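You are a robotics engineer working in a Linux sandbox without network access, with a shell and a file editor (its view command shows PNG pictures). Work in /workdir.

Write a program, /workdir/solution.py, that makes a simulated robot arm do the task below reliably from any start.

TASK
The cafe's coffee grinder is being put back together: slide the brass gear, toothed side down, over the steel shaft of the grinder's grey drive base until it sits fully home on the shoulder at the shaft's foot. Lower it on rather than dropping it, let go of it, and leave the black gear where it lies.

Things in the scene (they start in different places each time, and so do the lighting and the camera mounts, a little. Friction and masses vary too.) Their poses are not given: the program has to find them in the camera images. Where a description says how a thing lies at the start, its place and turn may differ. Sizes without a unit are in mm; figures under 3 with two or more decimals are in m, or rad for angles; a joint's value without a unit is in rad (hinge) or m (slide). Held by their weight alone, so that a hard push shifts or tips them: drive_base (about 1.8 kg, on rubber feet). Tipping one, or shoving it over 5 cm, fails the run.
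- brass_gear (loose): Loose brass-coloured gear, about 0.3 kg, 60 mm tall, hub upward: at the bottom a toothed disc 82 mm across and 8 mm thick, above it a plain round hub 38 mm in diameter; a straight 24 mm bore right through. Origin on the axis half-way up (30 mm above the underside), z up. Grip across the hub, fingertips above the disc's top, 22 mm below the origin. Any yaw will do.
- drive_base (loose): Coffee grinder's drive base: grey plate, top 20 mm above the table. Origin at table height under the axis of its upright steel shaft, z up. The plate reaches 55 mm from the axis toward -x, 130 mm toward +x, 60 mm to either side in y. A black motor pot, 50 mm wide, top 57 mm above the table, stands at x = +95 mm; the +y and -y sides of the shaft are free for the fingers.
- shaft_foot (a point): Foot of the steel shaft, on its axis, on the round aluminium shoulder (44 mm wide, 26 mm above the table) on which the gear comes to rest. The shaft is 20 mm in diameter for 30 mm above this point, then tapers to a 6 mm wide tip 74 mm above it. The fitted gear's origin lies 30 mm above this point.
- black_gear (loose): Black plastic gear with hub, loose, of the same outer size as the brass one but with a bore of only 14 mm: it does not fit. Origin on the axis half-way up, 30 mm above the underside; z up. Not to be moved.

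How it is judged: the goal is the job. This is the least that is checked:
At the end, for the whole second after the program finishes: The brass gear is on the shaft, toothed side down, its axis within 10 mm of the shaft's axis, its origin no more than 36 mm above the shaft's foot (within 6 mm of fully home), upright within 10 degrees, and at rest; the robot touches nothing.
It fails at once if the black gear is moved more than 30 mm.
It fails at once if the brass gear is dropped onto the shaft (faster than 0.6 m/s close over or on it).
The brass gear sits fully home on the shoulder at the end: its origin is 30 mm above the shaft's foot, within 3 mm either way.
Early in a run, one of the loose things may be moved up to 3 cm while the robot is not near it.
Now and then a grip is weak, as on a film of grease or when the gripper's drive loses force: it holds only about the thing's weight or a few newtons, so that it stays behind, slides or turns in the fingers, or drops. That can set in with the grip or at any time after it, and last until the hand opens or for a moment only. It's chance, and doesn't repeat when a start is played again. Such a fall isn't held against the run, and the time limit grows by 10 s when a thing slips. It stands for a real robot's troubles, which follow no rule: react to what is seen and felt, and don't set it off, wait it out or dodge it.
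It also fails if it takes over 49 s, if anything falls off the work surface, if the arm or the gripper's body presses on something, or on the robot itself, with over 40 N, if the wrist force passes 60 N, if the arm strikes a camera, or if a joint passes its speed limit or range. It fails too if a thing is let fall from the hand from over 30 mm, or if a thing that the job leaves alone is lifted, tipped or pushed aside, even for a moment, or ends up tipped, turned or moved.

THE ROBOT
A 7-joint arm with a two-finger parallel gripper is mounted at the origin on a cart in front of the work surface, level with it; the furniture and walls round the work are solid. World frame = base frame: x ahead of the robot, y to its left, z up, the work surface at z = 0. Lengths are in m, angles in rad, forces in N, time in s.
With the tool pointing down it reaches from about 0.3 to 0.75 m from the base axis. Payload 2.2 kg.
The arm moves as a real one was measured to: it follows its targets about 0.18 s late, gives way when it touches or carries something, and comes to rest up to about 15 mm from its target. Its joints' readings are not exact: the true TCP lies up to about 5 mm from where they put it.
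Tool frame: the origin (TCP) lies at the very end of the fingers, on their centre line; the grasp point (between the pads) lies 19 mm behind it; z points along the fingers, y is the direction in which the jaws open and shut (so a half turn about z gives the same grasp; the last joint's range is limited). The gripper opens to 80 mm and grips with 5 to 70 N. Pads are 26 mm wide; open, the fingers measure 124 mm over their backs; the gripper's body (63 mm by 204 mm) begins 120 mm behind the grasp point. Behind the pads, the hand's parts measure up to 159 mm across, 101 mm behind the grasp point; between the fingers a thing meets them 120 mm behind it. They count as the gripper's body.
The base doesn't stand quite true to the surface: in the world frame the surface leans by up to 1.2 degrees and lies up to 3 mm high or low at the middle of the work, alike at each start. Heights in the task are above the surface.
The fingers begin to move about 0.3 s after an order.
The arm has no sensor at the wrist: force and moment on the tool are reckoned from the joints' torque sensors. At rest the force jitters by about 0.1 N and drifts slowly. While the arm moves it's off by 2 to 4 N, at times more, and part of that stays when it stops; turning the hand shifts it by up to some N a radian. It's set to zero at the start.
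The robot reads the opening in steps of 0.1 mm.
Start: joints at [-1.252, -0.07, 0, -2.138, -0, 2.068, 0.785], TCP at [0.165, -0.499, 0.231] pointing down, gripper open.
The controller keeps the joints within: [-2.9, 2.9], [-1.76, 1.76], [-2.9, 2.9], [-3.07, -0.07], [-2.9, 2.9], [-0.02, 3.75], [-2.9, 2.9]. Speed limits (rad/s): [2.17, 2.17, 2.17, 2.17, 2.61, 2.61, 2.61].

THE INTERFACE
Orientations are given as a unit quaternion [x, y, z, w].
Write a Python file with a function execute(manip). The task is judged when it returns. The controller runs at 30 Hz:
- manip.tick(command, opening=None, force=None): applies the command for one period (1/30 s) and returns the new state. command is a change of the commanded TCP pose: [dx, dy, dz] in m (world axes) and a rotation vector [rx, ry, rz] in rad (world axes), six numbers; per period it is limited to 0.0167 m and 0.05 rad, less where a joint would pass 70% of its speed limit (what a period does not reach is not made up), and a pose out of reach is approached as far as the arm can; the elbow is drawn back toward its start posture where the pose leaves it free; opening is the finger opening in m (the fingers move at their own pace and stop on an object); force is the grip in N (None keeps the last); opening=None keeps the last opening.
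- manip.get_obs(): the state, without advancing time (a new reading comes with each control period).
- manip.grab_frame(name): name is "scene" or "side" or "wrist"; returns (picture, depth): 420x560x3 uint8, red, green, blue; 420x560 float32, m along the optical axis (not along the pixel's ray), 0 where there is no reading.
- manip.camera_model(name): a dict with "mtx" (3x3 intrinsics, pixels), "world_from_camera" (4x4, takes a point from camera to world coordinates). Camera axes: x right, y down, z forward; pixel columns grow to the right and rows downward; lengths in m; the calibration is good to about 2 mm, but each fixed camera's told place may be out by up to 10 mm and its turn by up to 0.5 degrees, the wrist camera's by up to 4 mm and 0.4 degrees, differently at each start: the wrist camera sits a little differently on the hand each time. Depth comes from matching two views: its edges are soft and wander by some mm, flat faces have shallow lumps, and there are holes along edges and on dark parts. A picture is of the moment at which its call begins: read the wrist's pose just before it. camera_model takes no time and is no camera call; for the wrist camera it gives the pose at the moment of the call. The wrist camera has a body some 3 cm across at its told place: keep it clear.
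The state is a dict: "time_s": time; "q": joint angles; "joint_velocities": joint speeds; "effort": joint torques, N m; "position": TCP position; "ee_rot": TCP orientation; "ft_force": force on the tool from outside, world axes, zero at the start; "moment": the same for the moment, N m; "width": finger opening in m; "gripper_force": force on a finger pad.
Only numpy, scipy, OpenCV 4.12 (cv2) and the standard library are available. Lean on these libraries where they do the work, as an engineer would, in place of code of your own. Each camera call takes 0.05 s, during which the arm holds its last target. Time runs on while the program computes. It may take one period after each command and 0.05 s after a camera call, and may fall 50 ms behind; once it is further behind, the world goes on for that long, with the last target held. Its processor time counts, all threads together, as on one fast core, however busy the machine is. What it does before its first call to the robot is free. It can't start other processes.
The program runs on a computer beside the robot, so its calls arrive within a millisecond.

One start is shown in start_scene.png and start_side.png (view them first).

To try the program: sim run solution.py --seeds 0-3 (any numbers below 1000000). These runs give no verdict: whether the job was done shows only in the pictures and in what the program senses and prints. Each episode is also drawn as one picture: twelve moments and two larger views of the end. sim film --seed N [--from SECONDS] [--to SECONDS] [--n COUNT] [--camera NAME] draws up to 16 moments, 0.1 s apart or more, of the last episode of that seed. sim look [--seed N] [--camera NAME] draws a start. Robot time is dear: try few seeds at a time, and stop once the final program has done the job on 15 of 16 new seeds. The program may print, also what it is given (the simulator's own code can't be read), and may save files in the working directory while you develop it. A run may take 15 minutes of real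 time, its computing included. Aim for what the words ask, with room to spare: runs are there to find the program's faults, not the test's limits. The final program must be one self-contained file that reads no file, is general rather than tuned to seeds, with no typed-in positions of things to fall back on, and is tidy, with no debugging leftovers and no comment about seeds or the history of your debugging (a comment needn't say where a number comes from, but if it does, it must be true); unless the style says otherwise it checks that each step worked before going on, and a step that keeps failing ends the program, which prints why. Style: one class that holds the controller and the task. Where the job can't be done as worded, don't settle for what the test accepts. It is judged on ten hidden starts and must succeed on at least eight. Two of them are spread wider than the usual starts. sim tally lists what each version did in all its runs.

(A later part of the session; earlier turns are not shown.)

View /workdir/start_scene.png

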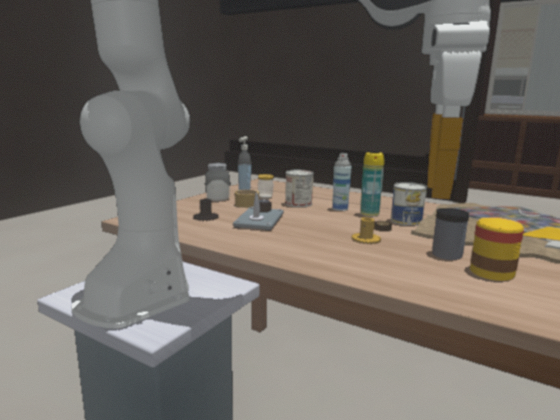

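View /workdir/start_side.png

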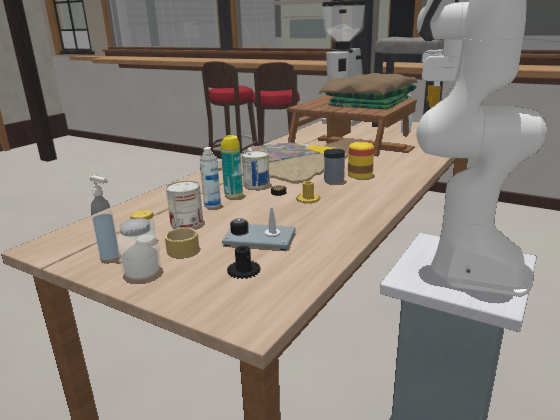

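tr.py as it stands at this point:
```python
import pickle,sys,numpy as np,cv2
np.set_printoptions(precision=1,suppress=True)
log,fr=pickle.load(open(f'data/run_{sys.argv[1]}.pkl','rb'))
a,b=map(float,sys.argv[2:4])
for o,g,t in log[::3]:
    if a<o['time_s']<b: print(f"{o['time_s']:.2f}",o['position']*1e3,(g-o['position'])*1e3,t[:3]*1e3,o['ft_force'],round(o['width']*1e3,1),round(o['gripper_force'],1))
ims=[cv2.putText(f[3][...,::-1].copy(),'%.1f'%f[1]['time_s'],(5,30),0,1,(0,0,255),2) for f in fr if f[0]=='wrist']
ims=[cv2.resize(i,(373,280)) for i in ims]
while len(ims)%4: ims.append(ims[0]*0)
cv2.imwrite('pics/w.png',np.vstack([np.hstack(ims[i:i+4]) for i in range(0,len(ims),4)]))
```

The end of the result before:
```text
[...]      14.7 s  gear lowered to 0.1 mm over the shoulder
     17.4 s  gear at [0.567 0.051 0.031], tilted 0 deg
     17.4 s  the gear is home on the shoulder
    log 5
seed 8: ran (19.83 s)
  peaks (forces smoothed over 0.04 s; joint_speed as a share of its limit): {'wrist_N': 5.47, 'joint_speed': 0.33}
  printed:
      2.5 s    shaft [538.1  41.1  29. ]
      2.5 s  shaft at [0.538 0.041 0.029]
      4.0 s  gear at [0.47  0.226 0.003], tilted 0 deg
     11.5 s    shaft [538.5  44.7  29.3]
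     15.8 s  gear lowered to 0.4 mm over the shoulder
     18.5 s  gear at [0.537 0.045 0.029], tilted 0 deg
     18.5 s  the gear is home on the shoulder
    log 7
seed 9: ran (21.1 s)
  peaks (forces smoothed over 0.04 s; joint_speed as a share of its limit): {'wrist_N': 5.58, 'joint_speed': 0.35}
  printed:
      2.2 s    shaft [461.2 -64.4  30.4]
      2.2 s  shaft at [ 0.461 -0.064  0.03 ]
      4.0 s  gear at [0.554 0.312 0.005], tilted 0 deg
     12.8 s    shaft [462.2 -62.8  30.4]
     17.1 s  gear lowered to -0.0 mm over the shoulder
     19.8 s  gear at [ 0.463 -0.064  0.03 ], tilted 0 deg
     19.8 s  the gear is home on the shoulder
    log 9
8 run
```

```bash
cd /workdir; awk '/^seed 2: /,/log/' out.txt;  awk '/^seed 6: /,/log/' out.txt; awk '/^seed 4: /,/log/' out.txt; python3 tr.py 3 12 17;python3 tr.py 6 5 9
```

View /workdir/pics/w.png

```text
seed 2: ran (29.47 s)
  peaks (forces smoothed over 0.04 s; joint_speed as a share of its limit): {'wrist_N': 4.81, 'joint_speed': 0.29}
  printed:
      2.6 s    shaft [604.7  38.   30.6]
      2.6 s    yaw 1 (pref 1)
      2.6 s  shaft at [0.605 0.038 0.031]
      4.2 s    gear [ 569.6 -257.2    4.4] h=-0.3 m=0.96
      4.2 s  gear at [ 0.57  -0.257  0.004], tilted 0 deg
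      4.2 s    yaw 1 (pref 1)
      5.8 s    gear [ 568.3 -257.2    4. ] h=-0.4 m=0.91
      7.7 s    held [-1.3  1.8 16.5] [-0.012  0.001 -1.   ] m=0.88 w=0.0345 gf=50 F=[-0.8  1.1  1.3] err=[-1.9  0.7  0.8]
      8.5 s    held [-4.4  1.3 38.6] [ 0.003  0.012 -1.   ] m=0.73 w=0.0341 gf=20 F=[ 0.6  0.8 -2.3] err=[-5.4  3.1  8.5]
      8.5 s  the gear has slipped
     13.3 s    gear [ 568.3 -261.2    4.4] h=-0.2 m=0.96
     13.3 s  gear at [ 0.568 -0.261  0.004], tilted 0 deg
     13.3 s    yaw 1 (pref 1)
     15.0 s    gear [ 569.7 -260.9    4.2] h=-0.3 m=0.89
     17.7 s    held [-2.7  1.9 16.1] [ 0.004  0.    -1.   ] m=0.78 w=0.0336 gf=50 F=[-0.5  0.9  0. ] err=[-2.8  0.2  1.3]
     18.5 s    held [-2.4  1.7 16.2] [-0.004  0.002 -1.   ] m=0.99 w=0.0336 gf=50 F=[-0.7  1.6 -2.1] err=[-6.1  2.3  8. ]
     19.5 s    held [-2.3  1.7 16.2] [-0.008  0.006 -1.   ] m=1.00 w=0.0336 gf=50 F=[ 0.7  0.9 -3.6] err=[-2.7  1.7  4.7]
     21.3 s    held [-2.6  2.1 16. ] [ 0.002 -0.001 -1.   ] m=1.00 w=0.0336 gf=50 F=[-0.3  1.2 -3.4] err=[-7.7 -3.3  0.6]
     21.3 s    shaft [604.5  41.4  30.8]
     22.9 s    held [-2.4  2.  16.2] [-0.004 -0.001 -1.   ] m=1.00 w=0.0336 gf=50 F=[-0.3  0.5 -3.2] err=[ 0.3 -1.1 -1.5]
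     25.4 s    held [-2.6  1.7 16.1] [-0.001  0.001 -1.   ] m=0.99 w=0.0336 gf=50 F=[-0.1  0.4 -1. ] err=[-0.8  0.1 -0.1]
     25.4 s  gear lowered to 0.1 mm over the shoulder
     28.1 s    gear [606.4  39.4  30.9] h=26.0 m=0.98
     28.1 s  gear at [0.606 0.039 0.031], tilted 0 deg
     28.1 s  the gear is home on the shoulder
    log 8
seed 6: ran (26.05 s)
  peaks (forces smoothed over 0.04 s; joint_speed as a share of its limit): {'wrist_N': 4.87, 'joint_speed': 0.35}
  printed:
      2.2 s    shaft [441.  -41.   30.6]
      2.2 s    yaw -2 (pref -2)
      2.2 s  shaft at [ 0.441 -0.041  0.031]
      3.8 s    gear [533.5 156.4   5.9] h=-0.2 m=0.98
      3.8 s  gear at [0.533 0.156 0.006], tilted 0 deg
      3.8 s    yaw -2 (pref -2)
      5.5 s    gear [533.2 157.2   5.5] h=-0.2 m=0.93
      8.2 s    held None w=0.0355 gf=50 F=[-4.6 -0.4  1.6] err=[-4.6  1.2  1.1]
     11.1 s    gear [532.2 153.3   5.6] h=-0.3 m=0.96
     11.1 s  gear at [0.532 0.153 0.006], tilted 0 deg
     11.1 s    yaw -2 (pref -2)
     12.7 s    gear [532.8 152.7   5.5] h=-0.2 m=0.91
     14.6 s    held [-2.   2.3 15.9] [-0.007  0.004 -1.   ] m=0.78 w=0.0355 gf=50 F=[-3.3 -1.5  0.3] err=[-1.8 -0.8  1.3]
     15.3 s    held [-1.8  2.4 15.9] [-0.011  0.003 -1.   ] m=1.00 w=0.0355 gf=50 F=[-2.7 -1.3 -1.8] err=[-6.  -1.4 10.5]
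     16.4 s    held [-1.9  2.4 15.8] [-0.008  0.001 -1.   ] m=1.00 w=0.0355 gf=50 F=[-4.  -1.  -1.3] err=[-6.9 -0.1  6.8]
     17.9 s    held [-2.   2.1 15.8] [-0.006  0.006 -1.   ] m=1.00 w=0.0355 gf=50 F=[-3.2 -0.3 -2.8] err=[-11.4  -2.9  -0.5]
     17.9 s    shaft [442.9 -38.4  30.9]
     19.5 s    held [-1.8  2.7 15.8] [-0.009 -0.003 -1.   ] m=0.99 w=0.0355 gf=50 F=[-3.2 -0.4 -2.2] err=[-1.   0.9  1.4]
     22.0 s    held [-2.3  2.6 15.8] [-0.002 -0.001 -1.   ] m=0.99 w=0.0355 gf=50 F=[-3.6 -0.7  2.8] err=[-1.3 -0.1 -0.1]
     22.0 s  gear lowered to 0.4 mm over the shoulder
     24.7 s    gear [444.6 -39.1  31. ] h=26.2 m=0.99
     24.7 s  gear at [ 0.445 -0.039  0.031], tilted 0 deg
     24.7 s  the gear is home on the shoulder
    log 6
seed 4: ran (19.46 s, 0.06 s of it while the program computed)
  peaks (forces smoothed over 0.04 s; joint_speed as a share of its limit): {'wrist_N': 5.73, 'joint_speed': 0.29}
  printed:
      2.3 s    shaft [529.8 -70.9  25.5]
      2.3 s    yaw -4 (pref -4)
      2.3 s  shaft at [ 0.53  -0.071  0.025]
      3.7 s    gear [ 5.166e+02 -2.409e+02 -4.000e-01] h=-0.2 m=0.98
      3.7 s  gear at [ 0.517 -0.241 -0.   ], tilted 0 deg
      3.7 s    yaw -4 (pref -4)
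      5.3 s    gear [ 5.187e+02 -2.397e+02 -2.000e-01] h=-0.2 m=0.91
      7.1 s    held [-0.5  1.1 16.8] [-0.001  0.002 -1.   ] m=0.99 w=0.0350 gf=50 F=[ 3.1 -1.1  1.6] err=[-0.9  0.6 -0.1]
      7.9 s    held [-0.   1.1 17.1] [-0.011  0.002 -1.   ] m=0.99 w=0.0350 gf=50 F=[ 4.6 -0.2 -5. ] err=[-4.8  3.6 13.9]
      8.9 s    held [-0.3  1.  17. ] [-0.006  0.006 -1.   ] m=0.99 w=0.0350 gf=50 F=[ 3.3 -1.5 -3.2] err=[-5.   5.9  9. ]
     10.3 s    held [-0.3  1.2 17. ] [-0.005  0.004 -1.   ] m=1.00 w=0.0350 gf=50 F=[ 2.7  0.3 -3.7] err=[-7.6  9.2 -0.2]
     10.3 s    shaft [530.6 -68.   25.7]
     12.8 s    held [-0.1  0.9 17.1] [-0.01   0.008 -1.   ] m=1.00 w=0.0350 gf=50 F=[ 3.1  0.6 -3.8] err=[-1.6  1.7  1.4]
     15.4 s    held [-0.5  1.  17. ] [-0.004  0.004 -1.   ] m=0.99 w=0.0350 gf=50 F=[ 3.2 -0.5 -1. ] err=[-0.8 -0.4 -0. ]
     15.4 s  gear lowered to 0.3 mm over the shoulder
     18.1 s    gear [533.6 -68.5  26. ] h=26.2 m=0.91
     18.1 s  gear at [ 0.534 -0.068  0.026], tilted 0 deg
     18.1 s  the gear is home on the shoulder
    log 3
12.04 [531.5 -66.8 140.2] [-1.6  1.3  1.5] [ 4.9 -2.   9.8] [ 3.   0.3 -3.9] 35.0 50.0
12.14 [531.5 -66.9 140.2] [-1.6  1.4  1.5] [ 4.5 -1.6 10.2] [ 3.   0.3 -3.8] 35.0 50.0
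12.24 [531.5 -67.  140.2] [-1.6  1.6  1.5] [ 4.2 -1.3 10.5] [ 3.1  0.6 -3.9] 35.0 50.0
12.34 [531.5 -67.1 140.2] [-1.5  1.6  1.5] [ 3.8 -0.9 10.9] [ 3.1  0.6 -3.8] 35.0 50.0
12.44 [531.5 -67.2 140.2] [-1.5  1.7  1.5] [ 3.4 -0.5 11.2] [ 3.   0.6 -3.7] 35.0 50.0
12.54 [531.5 -67.2 140.2] [-1.5  1.7  1.5] [ 3.1 -0.1 11.6] [ 3.1  0.5 -3.8] 35.0 50.0
12.64 [531.5 -67.2 140.2] [-1.5  1.7  1.5] [ 2.7  0.3 12. ] [ 3.   0.6 -3.8] 35.0 50.0
12.74 [531.5 -67.2 140.2] [-1.5  1.7  1.5] [ 2.3  0.7 12.3] [ 3.1  0.5 -3.8] 35.0 50.0
12.89 [531.7 -67.2 140.7] [-1.7  1.7  0.5] [ 2.   1.  12.4] [ 3.1  0.8 -4. ] 35.0 50.0
12.99 [531.8 -67.2 140.9] [-1.8  1.7 -2.3] [ 1.7  1.4 12.4] [ 3.1  0.6 -3.6] 35.0 50.0
13.09 [531.8 -67.2 140.9] [-1.8  1.6 -6.6] [ 1.4  1.7 12.4] [ 3.   0.5 -3.7] 35.0 50.0
13.19 [531.7 -67.2 140.9] [ -1.7   1.5 -12.4] [ 1.   2.  12.4] [ 3.   0.6 -3.6] 35.0 50.0
13.29 [530.9 -67.1 140.1] [ -0.9   1.3 -18.5] [ 0.8  2.3 12.4] [ 3.7  0.8 -3. ] 35.0 50.0
13.39 [528.9 -66.8 136.8] [  1.2   0.9 -23.2] [ 0.7  2.5 12.4] [ 3.8  0.9 -2.2] 35.0 50.0
13.49 [527.8 -66.5 130.7] [  2.4   0.5 -25.6] [ 1.   2.7 12.4] [ 3.4  0.6 -2.7] 35.0 50.0
13.59 [527.4 -66.3 122.5] [  2.8   0.2 -26.2] [ 1.4  2.8 12.4] [ 3.3  0.6 -2.8] 35.0 50.0
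13.69 [527.5 -66.2 113.1] [  2.7  -0.1 -25.7] [ 1.9  2.8 12.4] [ 3.4  1.1 -3.1] 35.0 50.0
13.79 [527.9 -66.1 103.5] [  2.4  -0.3 -24.7] [ 2.4  2.8 12.4] [ 3.4  0.5 -3.7] 35.0 50.0
13.89 [528.3 -66.1  94.3] [  2.   -0.4 -23.4] [ 2.8  2.8 12.4] [ 3.5  0.4 -3.7] 35.0 50.0
13.99 [528.8 -66.1  85.6] [  1.5  -0.5 -21.7] [ 3.1  2.8 12.4] [ 4.2  0.  -3.8] 35.0 50.0
14.09 [529.3 -66.1  77.8] [  1.1  -0.6 -19.7] [ 3.4  2.7 12.4] [ 3.8 -0.4 -2.8] 35.0 50.0
14.19 [529.7 -66.1  71. ] [  0.7  -0.6 -17.2] [ 3.5  2.6 12.4] [ 3.7 -0.  -3.6] 35.0 50.0
14.29 [530.1 -66.2  65.5] [  0.3  -0.6 -14.2] [ 3.6  2.5 12.4] [ 3.5  0.  -4.3] 35.0 50.0
14.39 [530.4 -66.2  61.5] [  0.   -0.5 -11.5] [ 3.7  2.4 12.4] [ 3.2  0.5 -4. ] 35.0 50.0
14.49 [530.7 -66.3  59.2] [ -0.2  -0.5 -11.7] [ 3.6  2.3 12.4] [ 3.4  0.7 -3.8] 35.0 50.0
14.59 [531.  -66.4  57.7] [ -0.5  -0.4 -12.8] [ 3.6  2.2 12.4] [ 3.6  0.3 -3.3] 35.0 50.0
14.69 [531.2 -66.5  56.1] [ -0.7  -0.4 -13.7] [ 3.5  2.2 12.4] [ 3.7  0.5 -3.2] 35.0 50.0
14.79 [531.1 -66.5  54.1] [ -0.6  -0.4 -14.1] [ 3.3  2.1 12.4] [ 3.7  0.2 -3.2] 35.0 50.0
14.89 [530.9 -66.5  51.6] [ -0.4  -0.4 -14.2] [ 3.2  2.1 12.4] [ 3.6  0.2 -3.3] 35.0 50.0
14.99 [530.7 -66.5  49. ] [ -0.2  -0.4 -14.1] [ 3.2  2.  12.4] [ 3.7 -0.2 -3.3] 35.0 50.0
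15.09 [530.6 -66.5  46.4] [ -0.   -0.4 -13.9] [ 3.1  1.9 12.4] [ 3.8 -1.3 -3.5] 35.0 50.0
15.19 [530.6 -66.6  43.8] [  0.   -0.4 -13.9] [ 3.1  1.8 12.4] [ 3.9 -0.9 -3.5] 35.0 50.0
15.29 [531.4 -66.6  43. ] [-0.7 -0.4 -0. ] [3.1 1.8 0. ] [ 2.7 -0.5  0.3] 35.0 50.0
15.39 [531.5 -66.7  43. ] [-0.8 -0.4 -0.1] [3.1 1.8 0. ] [ 3.3 -0.6 -0.9] 35.0 50.0
15.54 [531.5 -66.6  43. ] [-0.8 -0.4 -0. ] [3.1 1.8 0. ] [ 3.3 -0.6 -0.9] 35.0 50.0
15.64 [531.5 -66.6  43. ] [-0.8 -0.4 -0. ] [3.1 1.8 0. ] [ 3.4 -0.4 -0.8] 35.0 50.0
15.74 [531.5 -66.6  43. ] [-0.8 -0.4 -0. ] [3.1 1.8 0. ] [ 3.3 -0.5 -0.9] 35.0 50.0
15.84 [531.6 -66.6  43. ] [-1.  -0.4 -0.1] [3.1 1.8 0. ] [ 3.1 -0.6 -0.1] 38.5 0.0
15.94 [532.7 -66.8  43.3] [-2.  -0.2 -0.4] [3.1 1.8 0. ] [ 3.7 -0.7  0.2] 47.4 0.0
16.04 [533.1 -67.1  43.5] [-2.5  0.  -0.5] [3.1 1.8 0. ] [ 3.5 -0.6 -0.2] 57.2 0.0
16.14 [533.2 -67.2  43.5] [-2.6  0.2 -0.6] [3.1 1.8 0. ] [ 3.2 -0.7 -0.2] 64.6 0.0
16.24 [533.3 -67.3  43.5] [-2.6  0.2 -0.6] [3.1 1.8 0. ] [ 3.2 -0.5 -0.3] 65.8 0.0
16.34 [533.3 -67.3  43.5] [-2.6  0.3 -0.2] [3.  1.8 0. ] [ 3.1 -0.6 -0.3] 65.9 0.0
16.44 [533.3 -67.3  43.5] [-2.6  0.3  5.8] [2.5 1.9 0. ] [ 3.1 -0.6 -0.3] 65.9 0.0
16.54 [533.4 -67.3  43.8] [-2.8  0.3 16.9] [2.  1.9 0. ] [ 3.2 -0.5 -1. ] 65.9 0.0
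16.64 [534.8 -67.6  47.2] [-4.1  0.6 28.8] [1.5 2.  0. ] [ 3.5 -0.5 -1.9] 65.9 0.0
16.74 [535.  -67.9  56. ] [-4.4  0.9 37.3] [0.7 2.1 0. ] [ 3.4 -0.3 -1.9] 65.9 0.0
16.84 [534.4 -68.3  70.6] [-3.8  1.2 40.4] [-0.1  2.3  0. ] [ 2.9 -0.7 -1.6] 65.9 0.0
16.94 [533.9 -68.6  89.2] [-3.3  1.6 37.9] [-0.7  2.5  0. ] [ 2.1 -0.8 -1. ] 65.9 0.0
5.03 [526.4 156.8  91.1] [ 6.1  0.1 -0.2] [4.5 1.2 0.6] [-4.9 -1.2 -0. ] 65.9 0.0
5.13 [528.  158.   92.4] [ 4.4 -1.2 -1.5] [5.9 1.1 0.5] [-4.7 -1.3 -0.7] 65.9 0.0
5.23 [529.3 158.5  93.2] [ 3.2 -1.6 -2.4] [6.8 0.8 0. ] [-4.8 -1.4 -0.7] 65.9 0.0
5.33 [530.2 158.2  93.6] [ 2.2 -1.4 -2.7] [ 7.5  0.4 -0.6] [-5.2 -1.1 -0.3] 65.9 0.0
5.43 [530.9 157.8  93.3] [ 1.6 -0.9 -2.5] [ 8.   0.1 -1.2] [-5.1 -0.9 -0.2] 65.9 0.0
5.58 [531.6 157.   92.3] [ 0.9 -0.2 -2.6] [ 8.3 -0.  -1.4] [-4.7 -1.3  0.1] 65.9 0.0
5.68 [531.8 156.6  91.5] [ 0.7  0.3 -7.3] [ 8.4 -0.1 -1.4] [-4.3 -1.2  0.6] 65.9 0.0
5.78 [532.  156.5  89.5] [  0.7   0.5 -14.1] [ 8.5  0.  -1.4] [-4.9 -0.9  0.9] 65.9 0.0
5.88 [532.6 156.8  84.8] [  0.1   0.2 -20.3] [ 8.6  0.1 -1.4] [-3.7 -0.8  1. ] 65.9 0.0
5.98 [533.6 157.3  76.8] [ -0.7  -0.2 -24.1] [ 8.5  0.1 -1.4] [-3.8 -0.4  0.5] 65.9 0.0
6.08 [534.5 157.7  65.9] [ -1.5  -0.5 -24.5] [ 8.3 -0.  -1.4] [-3.2  0.1  1.2] 65.9 0.0
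6.18 [535.1 157.8  53.5] [ -2.   -0.6 -21.8] [ 8.  -0.1 -1.4] [-3.  -0.4  0.3] 65.9 0.0
6.28 [535.3 157.9  41.5] [ -2.2  -0.6 -16.5] [ 7.6 -0.3 -1.4] [-3.3  0.4  0.9] 65.9 0.0
6.38 [535.3 157.9  31.3] [-2.1 -0.6 -8.9] [ 7.2 -0.4 -1.4] [-3.5  0.   0. ] 65.9 0.0
6.48 [535.1 158.   24.6] [-2.  -0.7 -2.1] [ 7.2 -0.4 -1.4] [-4.  -0.9 -0.5] 65.9 0.0
6.58 [535.1 157.9  21.8] [-2.  -0.6  0.6] [ 7.2 -0.4 -1.4] [-4.2 -0.7 -0.4] 65.9 0.0
6.68 [535.5 157.9  21.7] [-2.3 -0.6  0.8] [ 6.7 -0.5 -1.2] [-4.2 -0.7 -0.4] 65.9 0.0
6.78 [535.8 157.8  21.7] [-2.7 -0.5  0.8] [ 6.1 -0.6 -1.1] [-4.2 -0.4 -0.1] 65.9 0.0
6.88 [536.2 157.7  21.7] [-3.1 -0.4  0.8] [ 5.4 -0.8 -0.9] [-4.1 -0.4 -0.4] 65.9 0.0
6.98 [536.5 157.5  21.7] [-3.4 -0.2  0.8] [ 4.7 -0.8 -0.7] [-4.  -0.4 -0.4] 65.9 0.0
7.08 [536.8 157.2  21.6] [-3.7  0.1  0.8] [ 3.8 -0.9 -0.5] [-4.3 -0.4 -0.5] 65.9 0.0
7.18 [537.  157.   21.6] [-3.9  0.3  0.9] [ 2.9 -0.8 -0.3] [-4.2 -0.5 -0.3] 65.9 0.0
7.28 [537.2 156.8  21.6] [-4.   0.5  0.9] [ 2.  -0.7 -0.1] [-4.2 -0.6 -0.1] 65.9 0.0
7.38 [537.3 156.6  21.5] [-4.1  0.7  0.9] [ 1.  -0.6  0.1] [-4.2 -0.5 -0.1] 65.9 0.0
7.48 [537.4 156.4  21.5] [-4.2  0.9  1. ] [ 1.  -0.6  0.1] [-4.2 -0.6 -0.1] 65.9 0.0
7.58 [537.4 156.2  21.5] [-4.3  1.1  1. ] [ 1.  -0.6  0.1] [-4.1 -0.6 -0.1] 65.9 0.0
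7.68 [537.5 156.   21.4] [-4.4  1.3  1. ] [ 1.  -0.6  0.1] [-4.  -0.4 -0.1] 65.9 0.0
7.78 [537.6 155.8  21.4] [-4.4  1.5  1.1] [ 1.  -0.6  0.1] [-3.9 -0.2  0. ] 59.8 0.0
7.88 [537.7 155.6  21.3] [-4.5  1.7  1.1] [ 1.  -0.6  0.1] [-3.9 -0.1  0.1] 50.3 0.0
7.98 [537.8 155.9  21.4] [-4.6  1.4  1.1] [ 1.  -0.6  0.1] [-3.8  0.6 -0.1] 40.3 0.5
8.08 [537.8 156.1  21.4] [-4.6  1.2  1. ] [ 1.  -0.6  0.1] [-4.3 -0.4  1.2] 35.5 49.9
8.23 [537.8 156.   21.4] [-4.6  1.2  1.1] [ 1.  -0.6  0.1] [-4.6 -0.6  1.8] 35.5 49.9
8.33 [537.8 156.1  21.4] [-4.6  1.2  1.1] [ 1.  -0.6  0.1] [-4.7 -0.4  1.6] 35.5 49.9
8.43 [537.8 156.1  21.4] [-4.6  1.2  1.1] [ 1.  -0.6  0.1] [-4.6 -0.4  1.7] 35.5 49.9
8.53 [537.8 156.   21.4] [-4.6  1.2  1.1] [ 1.  -0.6  0.1] [-4.1 -0.4  0.2] 36.9 10.2
8.63 [537.8 155.8  21.4] [-4.7  1.5  1.1] [ 1.  -0.6  0.1] [-4.  -0.2  0. ] 44.8 0.0
8.73 [537.9 155.5  21.3] [-4.7  1.8  1.1] [ 1.  -0.6  0.1] [-3.9 -0.   0.2] 54.6 0.0
8.83 [537.9 155.4  21.3] [-4.7  1.9  1.2] [ 1.  -0.6  0.1] [-4.   0.   0.4] 63.6 0.0
8.93 [537.9 155.4  21.3] [-4.7  1.9  1.2] [ 1.  -0.6  0.1] [-3.9 -0.1  0.2] 65.7 0.0
```

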